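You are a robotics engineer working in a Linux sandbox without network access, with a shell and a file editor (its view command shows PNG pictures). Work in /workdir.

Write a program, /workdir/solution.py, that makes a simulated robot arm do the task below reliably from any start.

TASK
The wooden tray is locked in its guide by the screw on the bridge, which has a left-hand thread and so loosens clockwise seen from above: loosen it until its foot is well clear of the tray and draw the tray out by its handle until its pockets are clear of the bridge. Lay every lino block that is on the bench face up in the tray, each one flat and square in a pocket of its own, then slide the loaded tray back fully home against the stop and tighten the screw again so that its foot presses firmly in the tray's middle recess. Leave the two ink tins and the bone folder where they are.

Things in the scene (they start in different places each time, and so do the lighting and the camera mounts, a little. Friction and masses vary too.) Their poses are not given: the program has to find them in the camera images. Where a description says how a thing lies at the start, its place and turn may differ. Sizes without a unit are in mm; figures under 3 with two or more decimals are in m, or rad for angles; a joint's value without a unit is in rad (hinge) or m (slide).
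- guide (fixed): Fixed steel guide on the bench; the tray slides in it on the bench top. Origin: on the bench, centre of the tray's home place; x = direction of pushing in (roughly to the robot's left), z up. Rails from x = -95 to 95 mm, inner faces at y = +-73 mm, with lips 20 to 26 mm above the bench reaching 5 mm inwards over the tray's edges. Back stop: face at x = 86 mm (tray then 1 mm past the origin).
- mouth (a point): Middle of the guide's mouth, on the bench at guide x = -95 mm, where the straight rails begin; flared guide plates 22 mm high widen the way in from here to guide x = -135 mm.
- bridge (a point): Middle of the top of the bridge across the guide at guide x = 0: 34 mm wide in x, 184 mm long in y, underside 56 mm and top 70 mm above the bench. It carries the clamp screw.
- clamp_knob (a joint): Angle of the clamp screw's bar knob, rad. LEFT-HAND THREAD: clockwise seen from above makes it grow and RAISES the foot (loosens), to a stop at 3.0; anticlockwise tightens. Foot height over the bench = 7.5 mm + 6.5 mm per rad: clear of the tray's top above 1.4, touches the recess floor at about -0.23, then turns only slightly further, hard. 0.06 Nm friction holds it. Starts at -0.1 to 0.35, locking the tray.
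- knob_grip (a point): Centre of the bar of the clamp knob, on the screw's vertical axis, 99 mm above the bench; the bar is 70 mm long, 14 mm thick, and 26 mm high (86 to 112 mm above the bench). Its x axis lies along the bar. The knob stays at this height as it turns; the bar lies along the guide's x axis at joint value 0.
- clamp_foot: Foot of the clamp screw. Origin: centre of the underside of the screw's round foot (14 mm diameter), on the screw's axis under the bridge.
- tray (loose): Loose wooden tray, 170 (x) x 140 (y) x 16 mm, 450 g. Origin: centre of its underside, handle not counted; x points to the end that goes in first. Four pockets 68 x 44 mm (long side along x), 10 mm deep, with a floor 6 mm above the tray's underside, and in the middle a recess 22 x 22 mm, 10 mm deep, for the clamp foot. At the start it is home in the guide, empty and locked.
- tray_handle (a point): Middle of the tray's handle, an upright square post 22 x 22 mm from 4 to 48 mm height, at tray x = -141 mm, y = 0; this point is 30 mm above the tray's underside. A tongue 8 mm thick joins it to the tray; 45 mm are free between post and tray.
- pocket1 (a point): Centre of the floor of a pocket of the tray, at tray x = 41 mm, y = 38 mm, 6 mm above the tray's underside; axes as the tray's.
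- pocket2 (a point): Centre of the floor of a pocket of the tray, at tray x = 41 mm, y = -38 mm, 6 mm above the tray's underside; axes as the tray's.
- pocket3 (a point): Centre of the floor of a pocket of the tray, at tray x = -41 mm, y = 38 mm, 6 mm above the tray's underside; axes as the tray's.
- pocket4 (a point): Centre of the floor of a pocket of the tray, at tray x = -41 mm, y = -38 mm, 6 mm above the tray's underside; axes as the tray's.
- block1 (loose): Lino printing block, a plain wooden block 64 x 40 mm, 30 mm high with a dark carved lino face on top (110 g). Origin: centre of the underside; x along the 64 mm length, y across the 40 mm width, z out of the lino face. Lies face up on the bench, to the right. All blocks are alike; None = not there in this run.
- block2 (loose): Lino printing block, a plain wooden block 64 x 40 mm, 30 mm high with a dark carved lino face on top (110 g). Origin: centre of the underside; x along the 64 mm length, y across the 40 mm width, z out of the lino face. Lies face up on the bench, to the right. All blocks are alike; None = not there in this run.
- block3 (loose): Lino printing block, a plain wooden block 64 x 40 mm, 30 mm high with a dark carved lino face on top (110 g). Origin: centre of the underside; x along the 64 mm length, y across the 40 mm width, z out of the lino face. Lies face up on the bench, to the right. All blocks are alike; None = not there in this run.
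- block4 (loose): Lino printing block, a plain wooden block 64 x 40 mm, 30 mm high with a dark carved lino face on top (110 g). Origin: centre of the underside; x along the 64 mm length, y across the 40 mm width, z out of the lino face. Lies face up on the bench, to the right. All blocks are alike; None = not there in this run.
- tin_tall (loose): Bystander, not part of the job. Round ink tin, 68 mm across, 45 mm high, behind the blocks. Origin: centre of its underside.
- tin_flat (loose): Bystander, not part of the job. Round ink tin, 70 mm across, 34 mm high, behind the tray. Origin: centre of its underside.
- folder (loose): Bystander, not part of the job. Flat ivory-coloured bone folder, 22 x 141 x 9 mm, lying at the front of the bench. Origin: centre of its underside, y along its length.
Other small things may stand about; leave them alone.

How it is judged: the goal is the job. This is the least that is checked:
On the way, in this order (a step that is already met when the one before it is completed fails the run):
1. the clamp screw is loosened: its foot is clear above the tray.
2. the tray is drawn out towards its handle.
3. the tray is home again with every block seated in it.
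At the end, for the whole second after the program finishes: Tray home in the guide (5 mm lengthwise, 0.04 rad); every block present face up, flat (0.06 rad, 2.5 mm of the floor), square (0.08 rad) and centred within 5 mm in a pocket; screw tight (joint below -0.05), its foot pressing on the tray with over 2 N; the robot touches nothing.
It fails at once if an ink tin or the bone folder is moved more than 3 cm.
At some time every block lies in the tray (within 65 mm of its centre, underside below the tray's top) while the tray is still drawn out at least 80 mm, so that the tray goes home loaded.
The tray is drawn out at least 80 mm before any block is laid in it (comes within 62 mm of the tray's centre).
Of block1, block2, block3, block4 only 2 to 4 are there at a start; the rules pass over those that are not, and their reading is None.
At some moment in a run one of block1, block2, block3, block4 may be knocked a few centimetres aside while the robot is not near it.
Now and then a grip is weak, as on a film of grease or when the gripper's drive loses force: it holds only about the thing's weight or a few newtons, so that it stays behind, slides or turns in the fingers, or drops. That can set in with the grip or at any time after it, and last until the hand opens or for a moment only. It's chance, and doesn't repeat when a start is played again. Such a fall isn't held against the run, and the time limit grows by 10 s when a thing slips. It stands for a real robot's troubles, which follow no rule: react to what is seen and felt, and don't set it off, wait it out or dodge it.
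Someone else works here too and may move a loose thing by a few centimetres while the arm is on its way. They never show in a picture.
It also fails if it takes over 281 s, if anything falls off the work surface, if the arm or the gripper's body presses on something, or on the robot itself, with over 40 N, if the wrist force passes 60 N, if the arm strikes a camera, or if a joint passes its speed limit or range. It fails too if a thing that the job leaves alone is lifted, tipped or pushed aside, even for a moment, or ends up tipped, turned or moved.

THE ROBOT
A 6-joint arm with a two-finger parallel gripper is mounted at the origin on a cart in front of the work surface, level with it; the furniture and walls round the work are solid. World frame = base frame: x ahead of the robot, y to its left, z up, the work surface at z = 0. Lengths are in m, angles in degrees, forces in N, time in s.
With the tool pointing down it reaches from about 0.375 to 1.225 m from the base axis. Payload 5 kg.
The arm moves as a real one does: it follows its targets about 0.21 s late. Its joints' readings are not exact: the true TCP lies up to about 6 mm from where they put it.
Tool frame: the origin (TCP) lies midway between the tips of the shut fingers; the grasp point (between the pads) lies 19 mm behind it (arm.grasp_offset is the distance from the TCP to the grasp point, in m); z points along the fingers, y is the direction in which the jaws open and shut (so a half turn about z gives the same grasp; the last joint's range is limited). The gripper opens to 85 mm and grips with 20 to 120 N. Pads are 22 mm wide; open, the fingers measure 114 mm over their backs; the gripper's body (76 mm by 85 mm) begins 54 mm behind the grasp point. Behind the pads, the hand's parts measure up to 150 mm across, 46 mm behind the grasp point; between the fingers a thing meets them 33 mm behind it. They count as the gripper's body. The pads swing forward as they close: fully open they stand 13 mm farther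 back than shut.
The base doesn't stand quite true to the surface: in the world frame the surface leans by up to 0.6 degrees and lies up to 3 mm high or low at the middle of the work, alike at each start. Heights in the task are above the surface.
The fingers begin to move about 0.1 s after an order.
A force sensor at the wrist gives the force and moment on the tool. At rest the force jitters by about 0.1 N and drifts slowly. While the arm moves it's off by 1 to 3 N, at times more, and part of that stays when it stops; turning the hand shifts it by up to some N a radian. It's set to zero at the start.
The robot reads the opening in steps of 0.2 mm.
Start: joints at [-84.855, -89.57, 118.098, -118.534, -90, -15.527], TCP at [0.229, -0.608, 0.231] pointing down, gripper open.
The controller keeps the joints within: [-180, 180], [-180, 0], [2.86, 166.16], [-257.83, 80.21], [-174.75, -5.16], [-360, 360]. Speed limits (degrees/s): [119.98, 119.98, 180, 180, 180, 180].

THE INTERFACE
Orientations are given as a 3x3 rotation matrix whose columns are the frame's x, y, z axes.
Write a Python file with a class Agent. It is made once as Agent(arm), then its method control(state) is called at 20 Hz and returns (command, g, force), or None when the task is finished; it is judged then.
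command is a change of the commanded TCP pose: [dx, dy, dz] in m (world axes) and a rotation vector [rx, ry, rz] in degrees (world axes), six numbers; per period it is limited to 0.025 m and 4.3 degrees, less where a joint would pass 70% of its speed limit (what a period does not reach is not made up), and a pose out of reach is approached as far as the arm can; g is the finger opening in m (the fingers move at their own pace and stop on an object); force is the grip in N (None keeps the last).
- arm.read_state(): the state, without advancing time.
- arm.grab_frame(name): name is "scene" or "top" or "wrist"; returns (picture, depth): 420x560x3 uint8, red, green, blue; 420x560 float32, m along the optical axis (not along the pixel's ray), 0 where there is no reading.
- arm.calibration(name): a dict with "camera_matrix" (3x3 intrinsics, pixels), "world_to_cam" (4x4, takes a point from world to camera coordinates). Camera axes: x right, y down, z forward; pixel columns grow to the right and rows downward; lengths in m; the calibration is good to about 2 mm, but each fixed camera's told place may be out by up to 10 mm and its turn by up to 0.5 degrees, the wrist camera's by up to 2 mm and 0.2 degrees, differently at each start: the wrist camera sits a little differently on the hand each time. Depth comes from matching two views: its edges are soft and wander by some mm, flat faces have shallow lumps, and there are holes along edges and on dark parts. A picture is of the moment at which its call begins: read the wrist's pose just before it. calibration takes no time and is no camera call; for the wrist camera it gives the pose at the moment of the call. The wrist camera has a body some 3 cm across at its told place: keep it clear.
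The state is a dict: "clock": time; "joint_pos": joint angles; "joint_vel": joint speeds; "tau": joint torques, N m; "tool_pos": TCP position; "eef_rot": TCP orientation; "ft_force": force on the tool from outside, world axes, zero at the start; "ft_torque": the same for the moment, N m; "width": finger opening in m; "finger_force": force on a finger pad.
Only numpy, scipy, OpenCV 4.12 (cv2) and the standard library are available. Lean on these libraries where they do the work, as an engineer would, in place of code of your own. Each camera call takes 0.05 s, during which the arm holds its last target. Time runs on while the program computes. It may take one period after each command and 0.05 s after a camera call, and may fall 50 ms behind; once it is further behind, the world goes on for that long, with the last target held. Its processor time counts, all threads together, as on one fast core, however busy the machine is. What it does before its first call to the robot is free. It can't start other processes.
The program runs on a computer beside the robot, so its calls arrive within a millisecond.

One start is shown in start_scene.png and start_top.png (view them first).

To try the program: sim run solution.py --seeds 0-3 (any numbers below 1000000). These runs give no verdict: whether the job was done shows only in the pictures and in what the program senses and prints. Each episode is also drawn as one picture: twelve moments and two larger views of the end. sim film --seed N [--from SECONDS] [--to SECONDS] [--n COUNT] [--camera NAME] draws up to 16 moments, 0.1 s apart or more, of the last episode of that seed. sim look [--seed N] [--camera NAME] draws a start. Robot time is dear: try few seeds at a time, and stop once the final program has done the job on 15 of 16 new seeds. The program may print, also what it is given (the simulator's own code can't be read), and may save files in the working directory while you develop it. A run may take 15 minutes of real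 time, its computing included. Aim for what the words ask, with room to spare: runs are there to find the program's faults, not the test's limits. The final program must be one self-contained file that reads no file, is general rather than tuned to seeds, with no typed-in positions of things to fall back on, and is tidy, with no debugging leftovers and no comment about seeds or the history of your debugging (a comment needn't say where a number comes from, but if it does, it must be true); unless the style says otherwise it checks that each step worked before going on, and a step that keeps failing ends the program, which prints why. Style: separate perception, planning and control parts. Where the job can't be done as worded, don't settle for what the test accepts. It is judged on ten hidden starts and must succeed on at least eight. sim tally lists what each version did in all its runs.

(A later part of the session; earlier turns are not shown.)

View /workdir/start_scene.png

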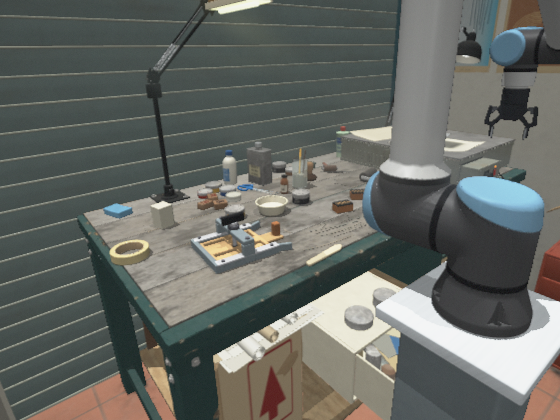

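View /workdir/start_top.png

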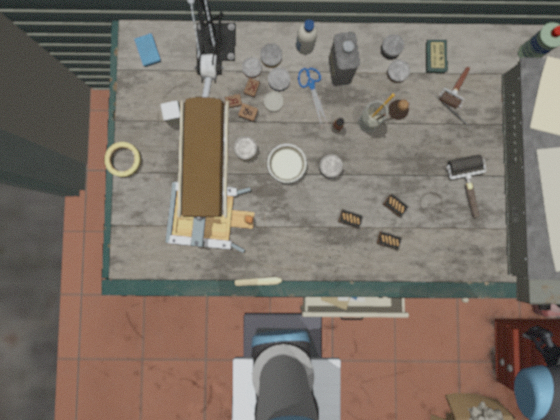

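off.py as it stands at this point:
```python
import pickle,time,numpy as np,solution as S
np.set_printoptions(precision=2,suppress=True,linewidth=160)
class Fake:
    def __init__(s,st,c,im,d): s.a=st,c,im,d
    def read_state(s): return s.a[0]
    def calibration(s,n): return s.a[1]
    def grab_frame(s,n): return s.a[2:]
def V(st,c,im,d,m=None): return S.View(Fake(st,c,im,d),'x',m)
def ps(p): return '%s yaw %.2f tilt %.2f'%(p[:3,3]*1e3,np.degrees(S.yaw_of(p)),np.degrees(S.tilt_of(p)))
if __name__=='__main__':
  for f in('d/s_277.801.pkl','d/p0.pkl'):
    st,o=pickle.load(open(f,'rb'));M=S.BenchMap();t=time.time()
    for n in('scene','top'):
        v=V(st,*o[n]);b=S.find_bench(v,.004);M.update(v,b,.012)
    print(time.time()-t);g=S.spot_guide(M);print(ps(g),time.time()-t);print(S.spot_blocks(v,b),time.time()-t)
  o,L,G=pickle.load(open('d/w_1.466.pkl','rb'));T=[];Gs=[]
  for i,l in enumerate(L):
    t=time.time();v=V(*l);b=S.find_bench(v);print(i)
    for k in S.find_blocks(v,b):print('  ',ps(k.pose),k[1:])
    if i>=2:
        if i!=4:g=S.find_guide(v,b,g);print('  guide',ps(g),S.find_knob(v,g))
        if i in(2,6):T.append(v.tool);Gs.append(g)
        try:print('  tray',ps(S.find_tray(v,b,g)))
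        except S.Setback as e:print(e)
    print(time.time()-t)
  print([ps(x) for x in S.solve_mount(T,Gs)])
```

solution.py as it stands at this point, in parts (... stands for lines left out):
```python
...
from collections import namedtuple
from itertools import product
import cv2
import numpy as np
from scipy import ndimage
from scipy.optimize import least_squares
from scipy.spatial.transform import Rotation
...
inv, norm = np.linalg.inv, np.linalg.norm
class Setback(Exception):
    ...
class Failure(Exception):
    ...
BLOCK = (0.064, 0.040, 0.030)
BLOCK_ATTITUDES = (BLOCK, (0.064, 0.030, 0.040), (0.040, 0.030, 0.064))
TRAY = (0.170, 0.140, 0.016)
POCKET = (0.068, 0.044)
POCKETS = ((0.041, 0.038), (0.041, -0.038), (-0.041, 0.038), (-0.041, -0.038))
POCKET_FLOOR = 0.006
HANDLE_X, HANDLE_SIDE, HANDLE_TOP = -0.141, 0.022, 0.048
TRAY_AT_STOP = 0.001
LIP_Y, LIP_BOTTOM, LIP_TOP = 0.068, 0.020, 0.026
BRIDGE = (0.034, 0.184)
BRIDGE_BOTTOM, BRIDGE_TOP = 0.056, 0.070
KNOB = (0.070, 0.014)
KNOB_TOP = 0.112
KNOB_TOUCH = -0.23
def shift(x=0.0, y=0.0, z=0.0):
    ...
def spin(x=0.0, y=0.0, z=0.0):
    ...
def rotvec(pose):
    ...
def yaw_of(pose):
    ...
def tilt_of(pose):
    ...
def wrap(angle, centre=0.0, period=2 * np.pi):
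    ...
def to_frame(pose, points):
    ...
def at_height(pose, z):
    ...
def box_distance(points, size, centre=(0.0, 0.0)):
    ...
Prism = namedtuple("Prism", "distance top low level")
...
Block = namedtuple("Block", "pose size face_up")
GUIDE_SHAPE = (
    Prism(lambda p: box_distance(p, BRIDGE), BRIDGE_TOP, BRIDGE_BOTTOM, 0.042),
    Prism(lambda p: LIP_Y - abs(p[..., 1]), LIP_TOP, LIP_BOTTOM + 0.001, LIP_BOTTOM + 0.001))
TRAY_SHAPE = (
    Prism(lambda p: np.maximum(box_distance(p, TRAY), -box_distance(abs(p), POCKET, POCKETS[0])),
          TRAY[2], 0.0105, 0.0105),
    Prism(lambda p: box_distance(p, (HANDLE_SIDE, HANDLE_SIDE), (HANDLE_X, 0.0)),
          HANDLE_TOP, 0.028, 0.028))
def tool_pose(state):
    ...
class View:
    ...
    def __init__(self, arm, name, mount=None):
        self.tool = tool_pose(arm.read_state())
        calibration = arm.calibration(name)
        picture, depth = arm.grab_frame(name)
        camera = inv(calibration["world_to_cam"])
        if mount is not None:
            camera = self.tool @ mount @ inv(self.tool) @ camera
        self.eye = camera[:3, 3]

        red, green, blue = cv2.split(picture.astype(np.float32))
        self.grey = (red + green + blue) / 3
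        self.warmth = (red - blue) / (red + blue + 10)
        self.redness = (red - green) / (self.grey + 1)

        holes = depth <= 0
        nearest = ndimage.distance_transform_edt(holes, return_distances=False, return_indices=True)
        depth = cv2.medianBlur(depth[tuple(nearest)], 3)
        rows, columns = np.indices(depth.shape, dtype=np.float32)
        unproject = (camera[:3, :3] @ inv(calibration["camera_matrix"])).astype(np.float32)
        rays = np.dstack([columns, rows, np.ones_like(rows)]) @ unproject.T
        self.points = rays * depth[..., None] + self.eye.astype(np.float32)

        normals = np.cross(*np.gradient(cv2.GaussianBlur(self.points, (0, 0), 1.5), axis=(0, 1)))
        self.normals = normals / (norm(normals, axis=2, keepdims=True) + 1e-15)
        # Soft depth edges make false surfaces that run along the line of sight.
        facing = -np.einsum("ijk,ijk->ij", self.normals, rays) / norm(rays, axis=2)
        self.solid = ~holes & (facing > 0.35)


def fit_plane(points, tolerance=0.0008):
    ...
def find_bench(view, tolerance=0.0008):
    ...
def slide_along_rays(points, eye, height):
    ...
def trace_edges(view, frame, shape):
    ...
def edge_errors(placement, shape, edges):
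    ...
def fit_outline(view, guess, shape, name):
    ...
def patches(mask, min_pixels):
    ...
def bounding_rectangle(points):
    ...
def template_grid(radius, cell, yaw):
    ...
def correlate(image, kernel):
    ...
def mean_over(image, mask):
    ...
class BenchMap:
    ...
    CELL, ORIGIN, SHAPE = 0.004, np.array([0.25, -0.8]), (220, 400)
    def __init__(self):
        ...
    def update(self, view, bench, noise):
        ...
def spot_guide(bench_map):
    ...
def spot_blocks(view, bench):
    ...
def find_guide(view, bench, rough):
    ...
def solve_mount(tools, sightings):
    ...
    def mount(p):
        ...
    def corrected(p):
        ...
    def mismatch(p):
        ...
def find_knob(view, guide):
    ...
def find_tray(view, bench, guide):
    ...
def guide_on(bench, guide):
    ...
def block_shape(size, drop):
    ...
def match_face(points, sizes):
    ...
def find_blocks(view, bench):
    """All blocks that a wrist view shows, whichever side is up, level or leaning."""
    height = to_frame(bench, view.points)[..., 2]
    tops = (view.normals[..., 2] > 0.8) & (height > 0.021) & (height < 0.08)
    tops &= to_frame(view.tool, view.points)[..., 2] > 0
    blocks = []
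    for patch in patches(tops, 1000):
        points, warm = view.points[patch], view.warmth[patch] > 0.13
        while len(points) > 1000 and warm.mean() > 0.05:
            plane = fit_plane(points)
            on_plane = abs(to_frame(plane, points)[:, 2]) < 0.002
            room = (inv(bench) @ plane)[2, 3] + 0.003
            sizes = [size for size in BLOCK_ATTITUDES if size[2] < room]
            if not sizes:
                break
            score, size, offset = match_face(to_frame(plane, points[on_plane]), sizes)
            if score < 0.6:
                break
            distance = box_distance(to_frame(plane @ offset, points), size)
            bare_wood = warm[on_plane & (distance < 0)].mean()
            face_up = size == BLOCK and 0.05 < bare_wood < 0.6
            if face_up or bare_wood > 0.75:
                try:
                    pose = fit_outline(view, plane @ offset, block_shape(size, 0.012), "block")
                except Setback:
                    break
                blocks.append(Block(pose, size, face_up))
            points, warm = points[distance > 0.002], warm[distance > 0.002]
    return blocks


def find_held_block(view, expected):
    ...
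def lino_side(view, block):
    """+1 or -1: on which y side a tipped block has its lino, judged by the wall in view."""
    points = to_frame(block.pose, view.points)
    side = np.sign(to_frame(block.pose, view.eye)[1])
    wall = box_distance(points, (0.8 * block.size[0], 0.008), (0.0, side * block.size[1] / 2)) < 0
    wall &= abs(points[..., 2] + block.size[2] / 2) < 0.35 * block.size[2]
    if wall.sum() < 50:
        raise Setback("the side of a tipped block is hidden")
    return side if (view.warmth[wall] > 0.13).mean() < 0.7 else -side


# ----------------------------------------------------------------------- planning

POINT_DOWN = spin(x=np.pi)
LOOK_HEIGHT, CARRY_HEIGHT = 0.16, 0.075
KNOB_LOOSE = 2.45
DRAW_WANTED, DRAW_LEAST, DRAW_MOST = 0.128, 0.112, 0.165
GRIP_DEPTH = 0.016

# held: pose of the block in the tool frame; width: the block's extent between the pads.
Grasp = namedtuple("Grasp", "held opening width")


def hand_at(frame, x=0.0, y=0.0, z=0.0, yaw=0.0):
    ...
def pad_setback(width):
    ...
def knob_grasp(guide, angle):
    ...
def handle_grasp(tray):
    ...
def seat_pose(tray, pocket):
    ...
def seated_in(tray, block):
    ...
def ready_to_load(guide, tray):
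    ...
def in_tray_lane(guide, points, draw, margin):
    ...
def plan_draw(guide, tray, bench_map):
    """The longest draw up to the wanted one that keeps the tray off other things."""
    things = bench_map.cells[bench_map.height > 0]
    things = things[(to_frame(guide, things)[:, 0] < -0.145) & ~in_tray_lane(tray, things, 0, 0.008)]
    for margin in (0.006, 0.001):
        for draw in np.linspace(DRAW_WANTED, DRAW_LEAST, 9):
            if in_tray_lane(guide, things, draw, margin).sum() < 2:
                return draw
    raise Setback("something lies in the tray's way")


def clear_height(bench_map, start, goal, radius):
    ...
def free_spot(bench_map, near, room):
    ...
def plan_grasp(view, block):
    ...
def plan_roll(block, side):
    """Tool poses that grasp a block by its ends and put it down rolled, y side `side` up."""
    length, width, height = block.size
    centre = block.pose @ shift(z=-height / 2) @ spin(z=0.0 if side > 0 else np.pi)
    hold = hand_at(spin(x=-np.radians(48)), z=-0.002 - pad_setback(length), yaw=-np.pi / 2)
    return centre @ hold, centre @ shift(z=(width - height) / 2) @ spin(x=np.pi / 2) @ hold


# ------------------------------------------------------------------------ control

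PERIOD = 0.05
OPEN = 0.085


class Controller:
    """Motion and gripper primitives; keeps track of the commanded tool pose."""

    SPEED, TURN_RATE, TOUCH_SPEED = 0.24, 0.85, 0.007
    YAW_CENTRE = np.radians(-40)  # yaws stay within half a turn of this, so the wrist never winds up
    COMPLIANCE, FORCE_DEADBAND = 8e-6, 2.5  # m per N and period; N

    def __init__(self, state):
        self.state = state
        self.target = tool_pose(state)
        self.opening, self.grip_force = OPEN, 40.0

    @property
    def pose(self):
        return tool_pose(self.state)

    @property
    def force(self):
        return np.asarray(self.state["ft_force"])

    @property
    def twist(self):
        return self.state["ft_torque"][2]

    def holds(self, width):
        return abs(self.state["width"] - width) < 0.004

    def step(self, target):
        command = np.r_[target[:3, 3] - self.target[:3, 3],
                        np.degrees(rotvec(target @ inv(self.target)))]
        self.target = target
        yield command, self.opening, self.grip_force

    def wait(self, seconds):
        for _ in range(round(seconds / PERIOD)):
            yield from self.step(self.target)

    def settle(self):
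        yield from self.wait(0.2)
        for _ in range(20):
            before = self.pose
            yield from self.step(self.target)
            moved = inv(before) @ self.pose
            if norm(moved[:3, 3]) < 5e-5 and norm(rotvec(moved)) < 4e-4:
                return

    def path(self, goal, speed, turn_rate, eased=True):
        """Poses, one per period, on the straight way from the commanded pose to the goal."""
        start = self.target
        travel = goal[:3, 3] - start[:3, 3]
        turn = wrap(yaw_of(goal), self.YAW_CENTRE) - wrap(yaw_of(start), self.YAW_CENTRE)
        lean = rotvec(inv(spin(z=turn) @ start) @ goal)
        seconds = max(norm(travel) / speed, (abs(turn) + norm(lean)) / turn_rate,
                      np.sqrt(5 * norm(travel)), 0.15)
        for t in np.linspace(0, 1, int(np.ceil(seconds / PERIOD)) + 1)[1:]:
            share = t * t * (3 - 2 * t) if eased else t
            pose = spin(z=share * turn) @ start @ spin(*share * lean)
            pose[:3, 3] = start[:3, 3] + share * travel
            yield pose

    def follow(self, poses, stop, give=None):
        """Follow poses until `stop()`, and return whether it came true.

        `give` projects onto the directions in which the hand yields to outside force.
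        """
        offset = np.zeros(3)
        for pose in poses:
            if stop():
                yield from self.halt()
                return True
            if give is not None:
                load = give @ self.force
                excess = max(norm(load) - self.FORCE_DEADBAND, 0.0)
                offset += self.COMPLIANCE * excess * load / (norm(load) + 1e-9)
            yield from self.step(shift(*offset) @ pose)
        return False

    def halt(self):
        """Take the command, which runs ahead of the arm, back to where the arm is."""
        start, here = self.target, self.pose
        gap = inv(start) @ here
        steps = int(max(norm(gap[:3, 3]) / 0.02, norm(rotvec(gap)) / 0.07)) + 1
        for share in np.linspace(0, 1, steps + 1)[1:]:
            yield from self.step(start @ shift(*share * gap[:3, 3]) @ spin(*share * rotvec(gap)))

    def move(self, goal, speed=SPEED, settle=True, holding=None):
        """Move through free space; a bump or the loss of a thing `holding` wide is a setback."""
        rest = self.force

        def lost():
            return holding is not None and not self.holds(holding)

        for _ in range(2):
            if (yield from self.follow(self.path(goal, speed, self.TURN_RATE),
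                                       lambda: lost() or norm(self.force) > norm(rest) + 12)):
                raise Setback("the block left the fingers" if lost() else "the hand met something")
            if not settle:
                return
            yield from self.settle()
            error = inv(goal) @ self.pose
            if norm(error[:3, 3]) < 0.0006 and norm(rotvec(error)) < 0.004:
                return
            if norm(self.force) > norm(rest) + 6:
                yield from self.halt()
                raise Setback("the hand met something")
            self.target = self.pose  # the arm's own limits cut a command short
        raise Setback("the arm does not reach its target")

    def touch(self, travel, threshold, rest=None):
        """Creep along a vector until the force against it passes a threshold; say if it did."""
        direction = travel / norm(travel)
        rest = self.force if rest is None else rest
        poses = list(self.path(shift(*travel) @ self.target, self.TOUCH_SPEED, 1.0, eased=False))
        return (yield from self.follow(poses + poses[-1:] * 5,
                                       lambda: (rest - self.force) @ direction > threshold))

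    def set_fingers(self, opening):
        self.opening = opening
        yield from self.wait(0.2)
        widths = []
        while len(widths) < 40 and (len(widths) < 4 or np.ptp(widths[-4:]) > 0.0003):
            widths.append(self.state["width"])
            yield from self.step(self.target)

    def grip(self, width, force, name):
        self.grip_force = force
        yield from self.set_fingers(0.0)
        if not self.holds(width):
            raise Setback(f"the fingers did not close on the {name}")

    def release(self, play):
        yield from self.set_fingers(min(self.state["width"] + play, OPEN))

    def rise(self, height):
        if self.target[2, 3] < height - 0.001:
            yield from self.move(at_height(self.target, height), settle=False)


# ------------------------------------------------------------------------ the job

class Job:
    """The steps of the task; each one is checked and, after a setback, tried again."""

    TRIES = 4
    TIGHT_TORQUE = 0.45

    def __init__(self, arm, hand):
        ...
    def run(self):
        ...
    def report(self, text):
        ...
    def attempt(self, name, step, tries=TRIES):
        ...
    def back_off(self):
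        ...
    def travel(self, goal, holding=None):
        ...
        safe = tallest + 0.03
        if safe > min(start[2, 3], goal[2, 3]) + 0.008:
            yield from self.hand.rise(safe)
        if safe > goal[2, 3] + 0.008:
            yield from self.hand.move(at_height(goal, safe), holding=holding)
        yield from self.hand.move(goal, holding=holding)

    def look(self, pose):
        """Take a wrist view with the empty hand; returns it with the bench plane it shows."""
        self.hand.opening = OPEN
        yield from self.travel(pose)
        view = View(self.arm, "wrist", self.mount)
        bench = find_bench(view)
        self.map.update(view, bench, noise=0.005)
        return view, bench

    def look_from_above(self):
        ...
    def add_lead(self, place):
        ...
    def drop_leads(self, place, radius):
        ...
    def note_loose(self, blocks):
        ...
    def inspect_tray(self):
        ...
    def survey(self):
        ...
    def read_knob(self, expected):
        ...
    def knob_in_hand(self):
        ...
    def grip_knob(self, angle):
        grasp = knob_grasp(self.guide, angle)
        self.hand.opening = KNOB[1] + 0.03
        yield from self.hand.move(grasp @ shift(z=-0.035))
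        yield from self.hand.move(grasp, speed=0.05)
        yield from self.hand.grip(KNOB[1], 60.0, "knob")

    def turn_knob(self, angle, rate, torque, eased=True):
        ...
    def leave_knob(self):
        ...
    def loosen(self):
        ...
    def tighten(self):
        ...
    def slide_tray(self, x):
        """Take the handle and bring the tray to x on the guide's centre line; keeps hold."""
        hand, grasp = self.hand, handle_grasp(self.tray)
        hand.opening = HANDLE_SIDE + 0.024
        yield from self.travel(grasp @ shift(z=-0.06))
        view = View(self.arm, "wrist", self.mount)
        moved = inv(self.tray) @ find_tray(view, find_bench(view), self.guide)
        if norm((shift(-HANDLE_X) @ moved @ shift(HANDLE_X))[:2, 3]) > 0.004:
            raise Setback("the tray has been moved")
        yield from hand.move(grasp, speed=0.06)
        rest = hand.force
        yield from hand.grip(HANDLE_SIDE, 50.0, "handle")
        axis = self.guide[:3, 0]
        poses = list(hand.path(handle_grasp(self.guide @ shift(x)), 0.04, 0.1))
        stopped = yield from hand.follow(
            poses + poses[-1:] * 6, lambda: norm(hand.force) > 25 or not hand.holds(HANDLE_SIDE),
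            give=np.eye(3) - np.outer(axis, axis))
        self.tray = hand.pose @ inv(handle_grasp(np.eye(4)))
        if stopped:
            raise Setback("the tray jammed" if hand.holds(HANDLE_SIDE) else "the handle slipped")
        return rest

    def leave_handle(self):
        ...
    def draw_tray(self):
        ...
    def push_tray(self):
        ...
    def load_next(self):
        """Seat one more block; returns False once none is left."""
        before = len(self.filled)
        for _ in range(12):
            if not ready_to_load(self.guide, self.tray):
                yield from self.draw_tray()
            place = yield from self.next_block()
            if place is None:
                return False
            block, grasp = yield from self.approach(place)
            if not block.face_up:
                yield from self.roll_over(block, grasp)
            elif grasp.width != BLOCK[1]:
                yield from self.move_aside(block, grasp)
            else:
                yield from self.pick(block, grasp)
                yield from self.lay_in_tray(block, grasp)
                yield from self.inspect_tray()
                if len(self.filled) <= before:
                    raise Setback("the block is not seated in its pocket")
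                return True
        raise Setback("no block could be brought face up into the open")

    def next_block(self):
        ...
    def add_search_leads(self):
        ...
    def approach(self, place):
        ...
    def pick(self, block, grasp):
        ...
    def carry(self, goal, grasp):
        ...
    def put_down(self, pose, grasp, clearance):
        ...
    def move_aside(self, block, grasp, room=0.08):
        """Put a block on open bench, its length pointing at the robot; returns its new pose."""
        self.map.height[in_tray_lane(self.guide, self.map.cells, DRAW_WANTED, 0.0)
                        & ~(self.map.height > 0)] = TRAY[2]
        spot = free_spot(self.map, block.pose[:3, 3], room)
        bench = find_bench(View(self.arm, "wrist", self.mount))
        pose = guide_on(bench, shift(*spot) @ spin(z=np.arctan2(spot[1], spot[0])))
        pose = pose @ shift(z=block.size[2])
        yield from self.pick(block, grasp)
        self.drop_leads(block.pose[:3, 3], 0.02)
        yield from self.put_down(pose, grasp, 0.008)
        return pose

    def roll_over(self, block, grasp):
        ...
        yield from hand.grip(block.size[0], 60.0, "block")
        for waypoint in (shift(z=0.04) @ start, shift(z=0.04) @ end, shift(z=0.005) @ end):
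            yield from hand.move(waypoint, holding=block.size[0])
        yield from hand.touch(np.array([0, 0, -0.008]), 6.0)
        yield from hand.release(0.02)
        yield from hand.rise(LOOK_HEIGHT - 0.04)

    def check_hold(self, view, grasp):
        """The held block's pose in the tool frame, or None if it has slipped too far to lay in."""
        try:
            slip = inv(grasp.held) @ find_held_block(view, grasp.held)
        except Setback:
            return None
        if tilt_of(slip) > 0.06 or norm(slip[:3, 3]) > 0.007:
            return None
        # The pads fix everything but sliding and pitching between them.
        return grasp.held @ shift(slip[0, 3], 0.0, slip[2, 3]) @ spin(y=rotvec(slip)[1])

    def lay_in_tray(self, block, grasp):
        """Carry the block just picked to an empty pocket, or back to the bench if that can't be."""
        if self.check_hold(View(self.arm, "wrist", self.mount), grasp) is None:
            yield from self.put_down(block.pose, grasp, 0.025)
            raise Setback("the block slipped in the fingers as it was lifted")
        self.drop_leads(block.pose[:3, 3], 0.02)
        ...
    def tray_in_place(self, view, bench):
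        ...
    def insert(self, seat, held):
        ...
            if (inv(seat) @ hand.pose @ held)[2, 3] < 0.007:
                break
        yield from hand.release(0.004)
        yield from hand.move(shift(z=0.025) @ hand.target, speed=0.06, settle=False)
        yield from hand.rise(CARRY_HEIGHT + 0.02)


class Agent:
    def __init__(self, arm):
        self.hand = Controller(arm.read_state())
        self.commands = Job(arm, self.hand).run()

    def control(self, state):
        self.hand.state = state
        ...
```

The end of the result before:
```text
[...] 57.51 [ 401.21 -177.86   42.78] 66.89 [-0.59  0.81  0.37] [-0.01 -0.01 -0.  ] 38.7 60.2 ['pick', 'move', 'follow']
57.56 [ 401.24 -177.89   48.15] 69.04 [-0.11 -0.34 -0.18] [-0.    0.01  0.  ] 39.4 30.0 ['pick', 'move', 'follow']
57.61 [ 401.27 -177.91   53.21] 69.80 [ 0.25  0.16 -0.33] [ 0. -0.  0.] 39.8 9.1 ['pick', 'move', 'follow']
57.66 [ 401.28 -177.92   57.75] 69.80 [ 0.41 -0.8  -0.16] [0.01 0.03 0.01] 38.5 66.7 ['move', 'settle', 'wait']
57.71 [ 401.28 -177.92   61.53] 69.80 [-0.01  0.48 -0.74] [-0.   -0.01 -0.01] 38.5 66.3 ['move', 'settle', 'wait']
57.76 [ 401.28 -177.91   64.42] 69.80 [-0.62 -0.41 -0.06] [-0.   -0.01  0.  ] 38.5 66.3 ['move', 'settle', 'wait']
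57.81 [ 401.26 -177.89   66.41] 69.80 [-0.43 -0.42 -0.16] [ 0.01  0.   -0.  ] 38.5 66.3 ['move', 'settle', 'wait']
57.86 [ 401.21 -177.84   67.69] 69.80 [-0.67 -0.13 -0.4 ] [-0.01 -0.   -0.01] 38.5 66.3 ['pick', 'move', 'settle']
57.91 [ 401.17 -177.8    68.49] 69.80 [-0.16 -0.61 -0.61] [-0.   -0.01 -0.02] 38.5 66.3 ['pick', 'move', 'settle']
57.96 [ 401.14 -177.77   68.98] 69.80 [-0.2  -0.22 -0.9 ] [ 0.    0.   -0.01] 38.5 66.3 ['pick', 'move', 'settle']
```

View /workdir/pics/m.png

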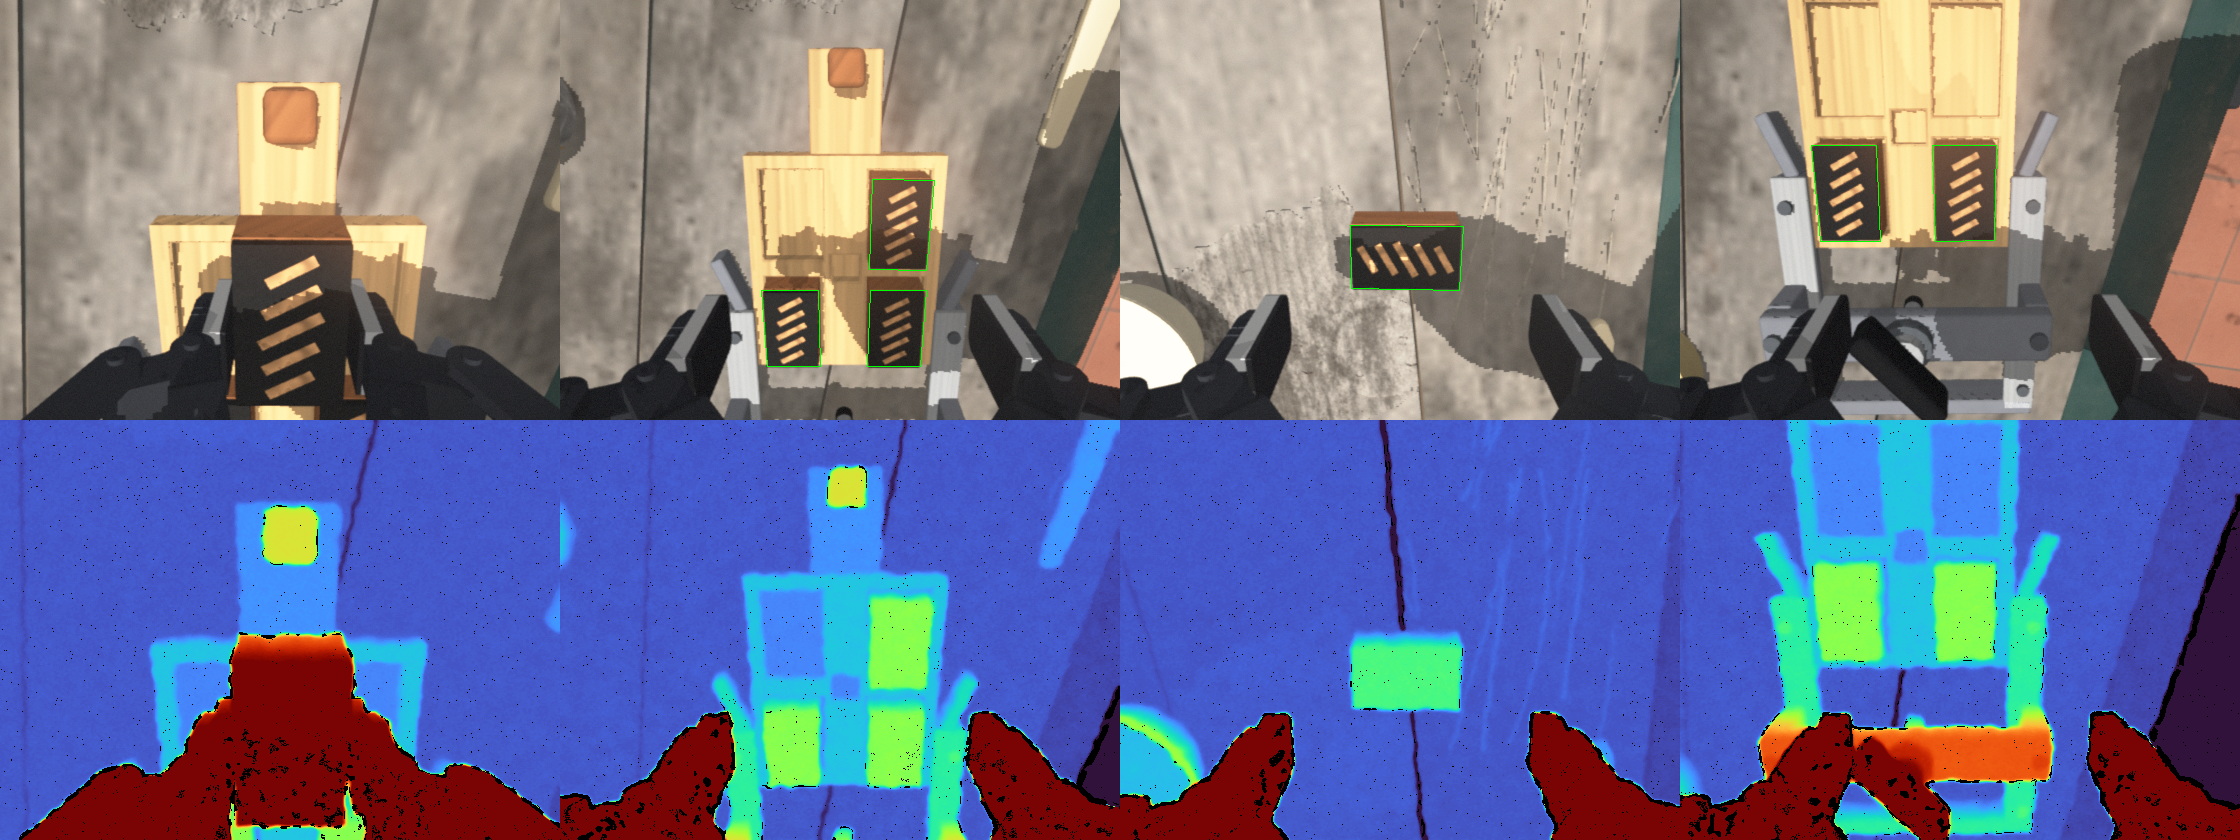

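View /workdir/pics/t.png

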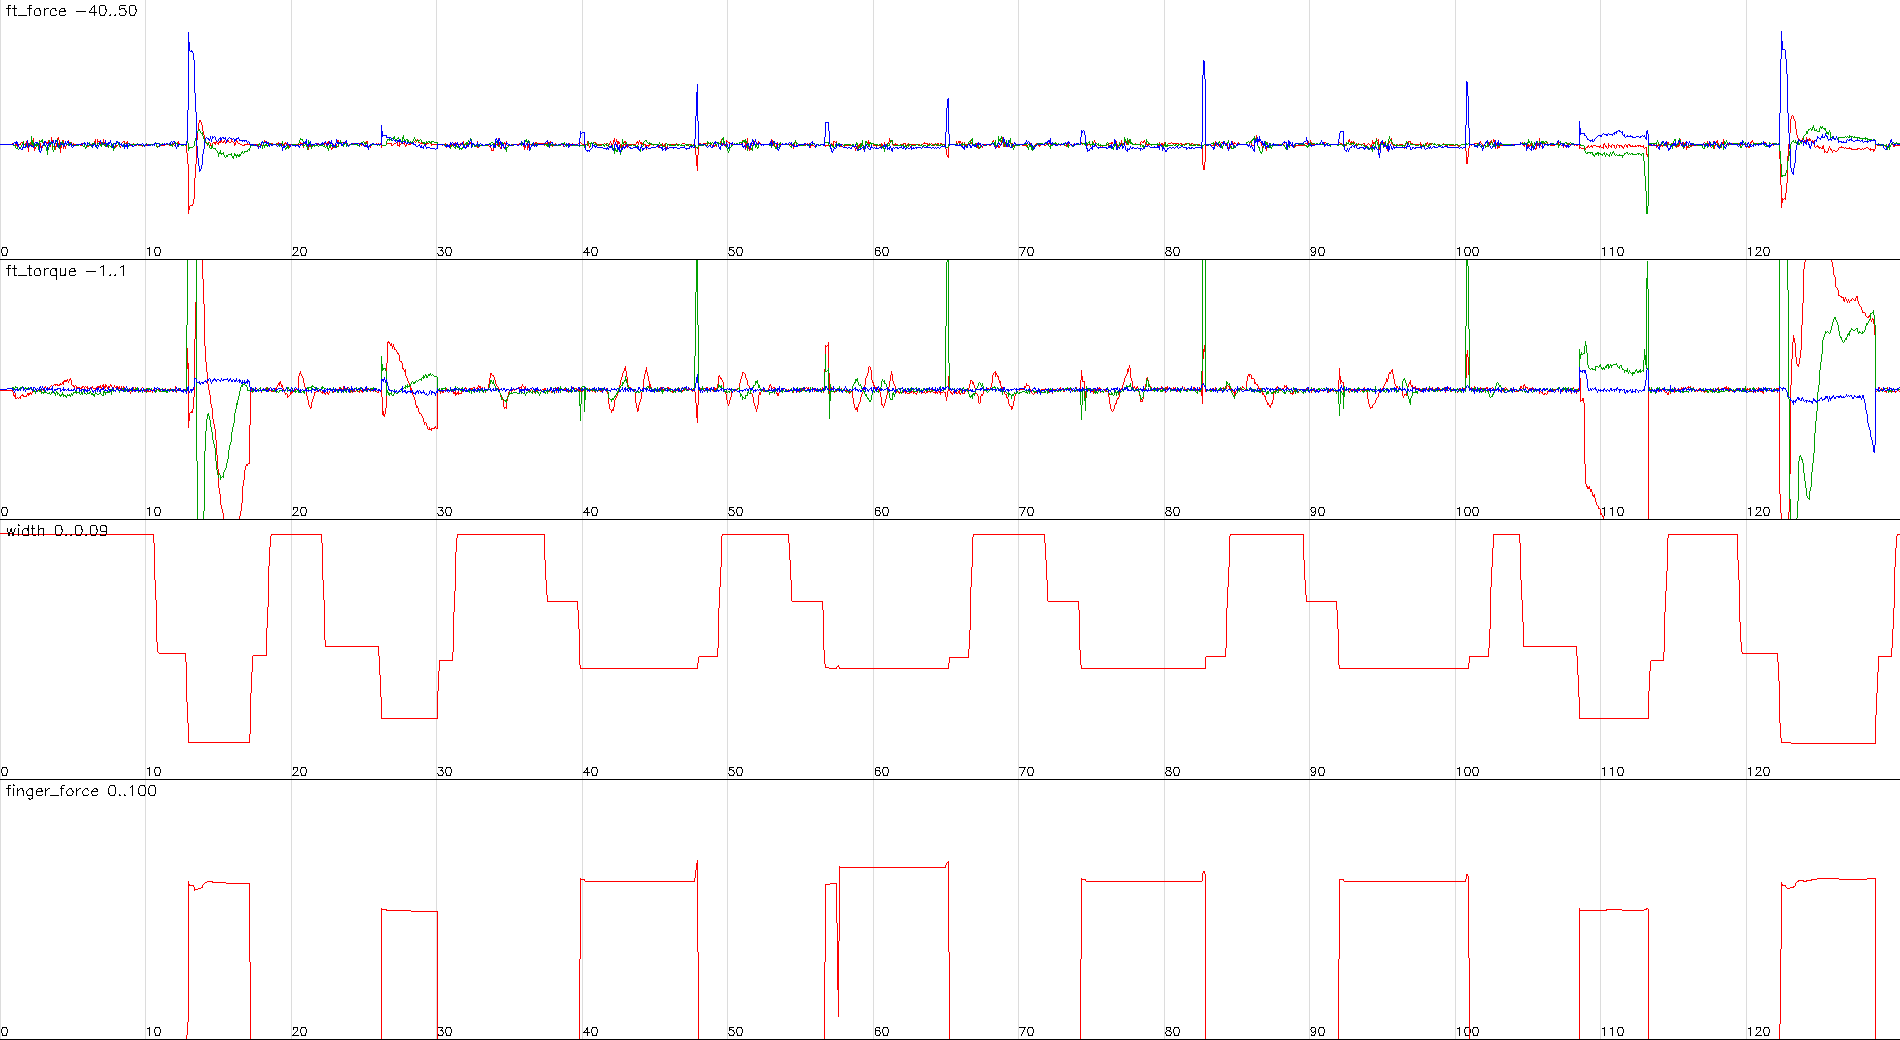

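```bash
cd /workdir; cat > t2.py <<'E'
import glob
from off import *
for f in glob.glob('d/r_*.pkl'):
    _,n,m,g,H=pickle.load(open(f,'rb'));R=[]
    for i in range(8,n):
        l=pickle.load(open(f+'.%d'%i,'rb'))
        if l[1]['camera_matrix'][0,0]>440:continue
        v=V(*l,m);b=S.find_bench(v)
        for k in S.find_blocks(v,b):
            p=S.to_frame(k.pose,v.points);d=S.box_distance(p,k.size);top=abs(p[...,2])<.002
            rim=top&(d<-.002)&(d>-.007);core=top&(d<-.011);wall=(abs(d)<.003)&(abs(p[...,2]+.013)<.006)&v.solid
            be=abs(S.to_frame(b,v.points)[...,2])<.001
            md=lambda a:np.median(a) if len(a)>30 else np.nan
            R.append([md(v.warmth[be]),md(v.warmth[rim]),np.percentile(v.warmth[core],85),md(v.warmth[wall]),md(v.redness[rim]),np.percentile(v.redness[core],85),md(v.redness[wall]),np.percentile(v.grey[core],85)/md(v.grey[rim])])
    print(f,len(R));print(np.nanpercentile(R,[0,50,100],axis=0))
E
python3 t2.py
```

```text
d/r_564_276.pkl 42
[[ 0.04 -0.01  0.23  0.29  0.    0.2   0.29  3.35]
 [ 0.05  0.    0.3   0.35  0.02  0.32  0.42  3.99]
 [ 0.05  0.    0.31  0.36  0.04  0.32  0.42  4.99]]
d/r_503_348.pkl 15
[[ 0.04  0.    0.26  0.13 -0.03  0.29  0.06  2.58]
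 [ 0.05  0.    0.29  0.34 -0.02  0.32  0.39  3.12]
 [ 0.05  0.    0.29  0.34 -0.02  0.32  0.39  3.39]]
d/r_534_395.pkl 61
[[0.07 0.03 0.26 0.35 0.04 0.26 0.45 2.37]
 [0.08 0.1  0.31 0.38 0.13 0.33 0.5  3.1 ]
 [0.08 0.22 0.32 0.39 0.31 0.36 0.52 3.95]]
```

```bash
cd /workdir; cat > ed.py <<'E'
def edit(pairs,f='solution.py'):
    s=open(f).read()
    for a,b in pairs:
        assert s.count(a)==1,(s.count(a),a)
        s=s.replace(a,b)
    open(f,'w').write(s)
E
python3 - <<'E'
from ed import edit
s=open('solution.py').read()
old_tail=s[s.index("    def check_hold("):s.index("class Agent:")]
edit([
("""        self.redness = (red - green) / (self.grey + 1)
""","""        self.redness = (red - green) / (self.grey + 1)
        # The cuts in the lino: thin, warm and much brighter than what lies round them.
        ground = cv2.morphologyEx(self.grey, cv2.MORPH_OPEN, np.ones((15, 15), np.uint8))
        self.carving = (self.grey > 1.7 * ground) & (self.warmth > 0.1)
"""),
("""        points, warm = view.points[patch], view.warmth[patch] > 0.13
        while len(points) > 1000 and warm.mean() > 0.05:
""","""        rest = np.argwhere(patch)
        while len(rest) > 1000:
            pixels = tuple(rest.T)
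            points = view.points[pixels]
"""),
("""            bare_wood = warm[on_plane & (distance < 0)].mean()
            face_up = size == BLOCK and 0.05 < bare_wood < 0.6
            if face_up or bare_wood > 0.75:
""","""            carved = view.carving[pixels][distance < -0.009].mean() > 0.18
            wooden = np.median(view.warmth[pixels][distance < 0]) > 0.18
            if size == BLOCK if carved else wooden:
"""),
("Block(pose, size, face_up))","Block(pose, size, carved))"),
("            points, warm = points[distance > 0.002], warm[distance > 0.002]\n","            rest = rest[distance > 0.002]\n"),
("return side if (view.warmth[wall] > 0.13).mean() < 0.7 else -side","return side if view.carving[wall].mean() > 0.1 else -side"),
("DRAW_WANTED, DRAW_LEAST, DRAW_MOST = 0.128, 0.112, 0.165","# At the least draw the hand passes the knob; at the wanted one the fingers also pass the lips.\nDRAW_LEAST, DRAW_WANTED, DRAW_MOST = 0.112, 0.152, 0.170"),
("""    for margin in (0.006, 0.001):
        for draw in np.linspace(DRAW_WANTED, DRAW_LEAST, 9):
            if in_tray_lane(guide, things, draw, margin).sum() < 2:
                return draw
""","""    options = [(draw, 0.014) for draw in np.linspace(DRAW_WANTED, DRAW_LEAST, 11)]
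    for draw, margin in options + [(DRAW_LEAST, 0.0)]:
        if in_tray_lane(guide, things, draw, margin).sum() < 2:
            return draw
"""),
("0.24, 0.85, 0.007","0.24, 0.85, 0.005"),
("8e-6, 2.5","5e-6, 2.5"),
("""                load = give @ self.force
                excess = max(norm(load) - self.FORCE_DEADBAND, 0.0)
                offset += self.COMPLIANCE * excess * load / (norm(load) + 1e-9)
""","""                offset += self.give_way(give @ self.force)
"""),
("""    def follow(self""","""    def give_way(self, load):
        \"\"\"How far to yield to a force in one period.\"\"\"
        return self.COMPLIANCE * load * max(1 - self.FORCE_DEADBAND / (norm(load) + 1e-9), 0.0)

    def follow(self"""),
("""        self.grip_force = force
        yield from self.set_fingers(0.0)
""","""        \"\"\"Close gently, then squeeze, yielding as the pads swing forward and centre the hand.\"\"\"
        self.grip_force = LIGHT_GRIP
        yield from self.set_fingers(0.0)
        for squeeze in np.linspace(LIGHT_GRIP, force, 8):
            self.grip_force = squeeze
            yield from self.step(shift(*self.give_way(self.force)) @ self.target)
"""),
("OPEN = 0.085\n","OPEN = 0.085\nLIGHT_GRIP = 20.0\n"),
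("= OPEN, 40.0","= OPEN, LIGHT_GRIP"),
('KNOB[1], 60.0, "knob"','KNOB[1], 50.0, "knob"'),
(old_tail,'''    def check_hold(self, view, grasp, limit):
        """The held block's pose in the tool frame, or None if it has tilted or slid too far."""
        try:
            slip = inv(grasp.held) @ find_held_block(view, grasp.held)
        except Setback:
            return None
        if tilt_of(slip) > 0.07 or norm(slip[:3, 3]) > limit:
            return None
        # The pads fix everything but sliding and pitching between them.
        return grasp.held @ shift(slip[0, 3], 0.0, slip[2, 3]) @ spin(y=rotvec(slip)[1])

    def tray_in_place(self, view, bench):
        try:
            moved = inv(self.tray) @ find_tray(view, bench, self.guide)
        except Setback:
            return False
        return norm(moved[:2, 3]) < 0.003 and abs(yaw_of(moved)) < 0.025

    def lay_in_tray(self, block, grasp):
        """Carry the block just picked to an empty pocket, or back to the bench if that can't be."""
        hand = self.hand
        if self.check_hold(self.wrist_view(), grasp, 0.007) is None:
            yield from self.put_down(block.pose, grasp, self.SLIP_CLEARANCE)
            raise Setback("the block slipped in the fingers as it was lifted")
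        self.drop_leads(block.pose[:3, 3], 0.02)
        yield from self.carry(hand_at(self.tray, x=-0.075, z=CARRY_HEIGHT, yaw=np.pi), grasp)
        view = self.wrist_view()
        bench, held = find_bench(view), self.check_hold(view, grasp, 0.011)
        if held is not None and self.tray_in_place(view, bench):
            pocket = min(set(range(len(POCKETS))) - self.filled)
            seat = seat_pose(self.tray, pocket) @ spin(z=np.pi)
            self.add_lead(seat[:3, 3])
            over = seat @ shift(z=0.028) @ inv(held)
            yield from hand.move(at_height(over, hand.target[2, 3]), settle=False, holding=BLOCK[1])
            yield from hand.move(over, speed=0.08, holding=BLOCK[1])
            held = self.check_hold(self.wrist_view(), grasp, 0.013)
            if held is not None:
                yield from self.insert(seat, held)
                self.drop_leads(seat[:3, 3], 0.01)
                return
            yield from hand.rise(CARRY_HEIGHT + 0.02)
        spot = free_spot(self.map, (self.tray @ shift(-0.3))[:3, 3], 0.09)
        pose = laid_on(bench, shift(*spot) @ spin(z=yaw_of(view.tool))) @ shift(z=BLOCK[2])
        yield from self.put_down(pose, grasp, self.SLIP_CLEARANCE if held is None else 0.012)
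        yield from self.inspect_tray()
        raise Setback("the block slipped in the fingers" if held is None else "the tray has been moved")

    def insert(self, seat, held):
        """Lower the block into its pocket by feel, trying to either side if it meets the rim."""
        hand = self.hand
        above = TRAY[2] - POCKET_FLOOR + 0.003
        for dx, dy in ((0, 0), (1, 0), (-1, 0), (0, 1), (0, -1), (1, 1), (-1, 1), (1, -1), (-1, -1)):
            start = seat @ shift(0.002 * dx, 0.002 * dy, above) @ inv(held)
            yield from hand.move(start, speed=0.025, holding=BLOCK[1])
            yield from hand.touch(-(above + 0.002) * seat[:3, 2], 4.0)
            if (inv(seat) @ hand.pose @ held)[2, 3] < 0.007:
                break
        yield from hand.release(0.004)
        yield from hand.move(shift(z=0.025) @ hand.target, speed=0.06, settle=False)
        yield from hand.rise(CARRY_HEIGHT + 0.02)


'''),
("    TIGHT_TORQUE = 0.45\n","    TIGHT_TORQUE = 0.45     # Nm\n    SLIP_CLEARANCE = 0.032  # how much lower than planned a slipped block can hang\n"),
("    def look(self, pose):","    def wrist_view(self):\n        return View(self.arm, 'wrist', self.mount)\n\n    def look(self, pose):"),
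("self.put_down(pose, grasp, 0.008)","self.put_down(pose, grasp, 0.012)"),
])
s=open('solution.py').read()
s=s.replace('View(self.arm, "wrist", self.mount)','self.wrist_view()').replace("'wrist'",'"wrist"').replace('guide_on(','laid_on(')
s=s.replace('''def laid_on(bench, guide):
    """The guide's frame laid on the bench plane as one view shows it."""
    relative = inv(bench) @ guide''','''def laid_on(bench, pose):
    """The pose laid flat on the bench plane, keeping its place and yaw."""
    relative = inv(bench) @ pose''')
open('solution.py','w').write(s)
E
cat > t2.py <<'E'
import glob
from off import *
for f in glob.glob('d/r_*.pkl'):
    _,n,m,g,H=pickle.load(open(f,'rb'));R=[]
    for i in range(8,n):
        l=pickle.load(open(f+'.%d'%i,'rb'))
        if l[1]['camera_matrix'][0,0]>440:continue
        v=V(*l,m);b=S.find_bench(v)
        for k in S.find_blocks(v,b):
            p=S.to_frame(k.pose,v.points);d=S.box_distance(p,k.size);top=abs(p[...,2])<.002
            c=v.carving[top&(d<-.009)].mean()
            if k.face_up:R.append(c)
            else:print(i,k.size,c,np.median(v.warmth[top&(d<0)]))
    print(f,len(R),np.nanpercentile(R,[0,50,100],axis=0))
E
python3 t2.py
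cat > drop.py <<'E'

VERB=False
_B=Agent
class Agent(_B):
    """test only: lets go of blocks on purpose, and watches the knob afterwards"""
    cnt=0;k=0;on=0;was=False
    def __init__(s,arm):
        super().__init__(arm);run=s.commands
        def g():
            yield from run
            for i in range(3):
                yield from s.hand.wait(2);print('knob',find_knob(s.job.wrist_view(),s.job.guide))
        s.commands=g()
    def hook(s,st,r):
        lay='lay_in_tray' in s.n
        if lay and not s.was:s.cnt+=1;s.k=0;s.k2=0
        s.was=lay
        if lay:
            s.k+=1;s.k2+='carry' not in s.n
            if (s.cnt==1 and s.k==20) or (s.cnt==4 and s.k2==9):s.on=6;print('DROP',st['clock'])
        if s.on:s.on-=1;return r[0],.06,r[2]
        return r
E
rm d/r_*; cat solution.py devtail.py drop.py > devdrop.py; sim run devdrop.py --seeds 1,4,5
```

```text
d/r_564_276.pkl 42 [0.41 0.46 0.49]
d/r_503_348.pkl 15 [0.4  0.42 0.45]
d/r_534_395.pkl 66 [0.36 0.43 0.48]
seed 1: ran (192.87 s, 3.47 s of it while the program computed)
  peaks (forces smoothed over 0.04 s; joint_speed as a share of its limit): {'wrist_N': 39.48, 'joint_speed': 0.48}; upsets: ['block3 knocked at 41.4 s']
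  printed:
    [ 19.7 s] screw loosened to 2.44 rad
    [ 35.4 s] tray drawn out 152 mm
    DROP 44.7833
    [ 45.1 s] load a block: the block left the fingers
       60.6 touch True 11.6 of 15.0 [-3.15 -1.13 10.05]
    [ 63.4 s] 1 of 4 blocks seated
       80.5 touch True 12.0 of 15.0 [-3.11 -0.92 12.67]
    [ 83.2 s] 2 of 4 blocks seated
    DROP 95.825
    [ 96.0 s] load a block: the block left the fingers
       113.1 touch True 11.8 of 15.0 [-4.79  1.23 18.99]
       132.8 touch True 12.1 of 15.0 [-4.07 -0.56 13.45]
    [135.4 s] 3 of 4 blocks seated
       153.5 touch True 12.5 of 15.0 [-3.81 -0.8  14.15]
    [156.1 s] 4 of 4 blocks seated
       167.3 touch True 5.1 of 12.0 [ -0.99 -18.58   4.56]
    [170.7 s] tray home, 0.7 mm from the stop as seen
    [185.3 s] screw tightened with 0.48 Nm, stays at -0.26 rad
    [185.3 s] job done
    knob -0.25740945
    knob -0.2602017
    knob -0.25681627
    d/r_534_395.pkl
seed 4: ran (173.32 s, 4.07 s of it while the program computed)
  peaks (forces smoothed over 0.04 s; joint_speed as a share of its limit): {'wrist_N': 24.67, 'joint_speed': 0.48}
  printed:
    [ 19.1 s] screw loosened to 2.45 rad
    [ 34.9 s] tray drawn out 152 mm
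    DROP 44.0583
    [ 44.4 s] load a block: the block left the fingers
       60.5 touch True 13.0 of 15.0 [-2.7  -0.01 12.3 ]
    [ 63.2 s] 1 of 3 blocks seated
       80.6 touch True 14.1 of 15.0 [-1.35 -0.23 11.76]
    [ 83.4 s] 2 of 3 blocks seated
    DROP 95.15
    [ 95.3 s] load a block: the block left the fingers
       112.8 touch True 12.9 of 15.0 [-3.56  1.45 19.53]
       133.6 touch True 13.6 of 15.0 [-2.63 -0.15 12.3 ]
    [136.2 s] 3 of 3 blocks seated
       147.7 touch True 4.8 of 12.0 [ -6.96 -19.01   7.98]
    [151.1 s] tray home, 0.5 mm from the stop as seen
    [165.7 s] screw tightened with 0.52 Nm, stays at -0.25 rad
    [165.7 s] job done
    knob -0.25096142
    knob -0.2524022
    knob -0.25435865
    d/r_587_307.pkl
seed 5: ran (273.42 s, 6.07 s of it while the program computed)
  peaks (forces smoothed over 0.04 s; joint_speed as a share of its limit): {'wrist_N': 39.57, 'joint_speed': 0.48}; upsets: ['block4 knocked at 57.9 s']
  printed:
    [ 19.6 s] screw loosened to 2.44 rad
    [ 35.4 s] tray drawn out 152 mm
    DROP 44.6167
    [ 44.9 s] load a block: the block left the fingers
       61.9 touch True 13.7 of 15.0 [-1.12  1.47 10.55]
       77.8 touch True 5.2 of 8.0 [-1.54  1.51 12.54]
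    [ 86.8 s] load a block: the block left the fingers
       103.8 touch True 12.9 of 15.0 [-1.23  0.38 10.93]
    [106.6 s] 1 of 4 blocks seated
    [114.5 s] load a block: the block left the fingers
       131.1 touch True 12.9 of 15.0 [-1.93 -0.19  8.64]
    [133.8 s] 2 of 4 blocks seated
    DROP 146.125
    [146.3 s] load a block: the block left the fingers
       163.8 touch True 12.3 of 15.0 [-2.81  1.43 16.44]
       184.2 touch True 13.0 of 15.0 [-3.63  0.13 15.71]
    [186.9 s] 3 of 4 blocks seated
       201.7 touch True 10.3 of 15.0 [-2.3   1.11 11.3 ]
       215.7 touch True 5.5 of 8.0 [-1.9   0.88 11.32]
       234.0 touch True 13.5 of 15.0 [-2.99  0.14 13.37]
    [236.6 s] 4 of 4 blocks seated
       247.7 touch True 4.9 of 12.0 [ -3.67 -17.16   5.07]
    [251.2 s] tray home, 0.3 mm from the stop as seen
    [265.7 s] screw tightened with 0.52 Nm, stays at -0.26 rad
    [265.7 s] job done
    knob -0.25446427
    knob -0.24967325
    knob -0.25439417
    d/r_594_314.pkl
seed 1 drawn, picture: /workdir/pics/film_17_1.png
seed 4 drawn, picture: /workdir/pics/film_17_4.png
seed 5 drawn, picture: /workdir/pics/film_17_5.png
3 run
```

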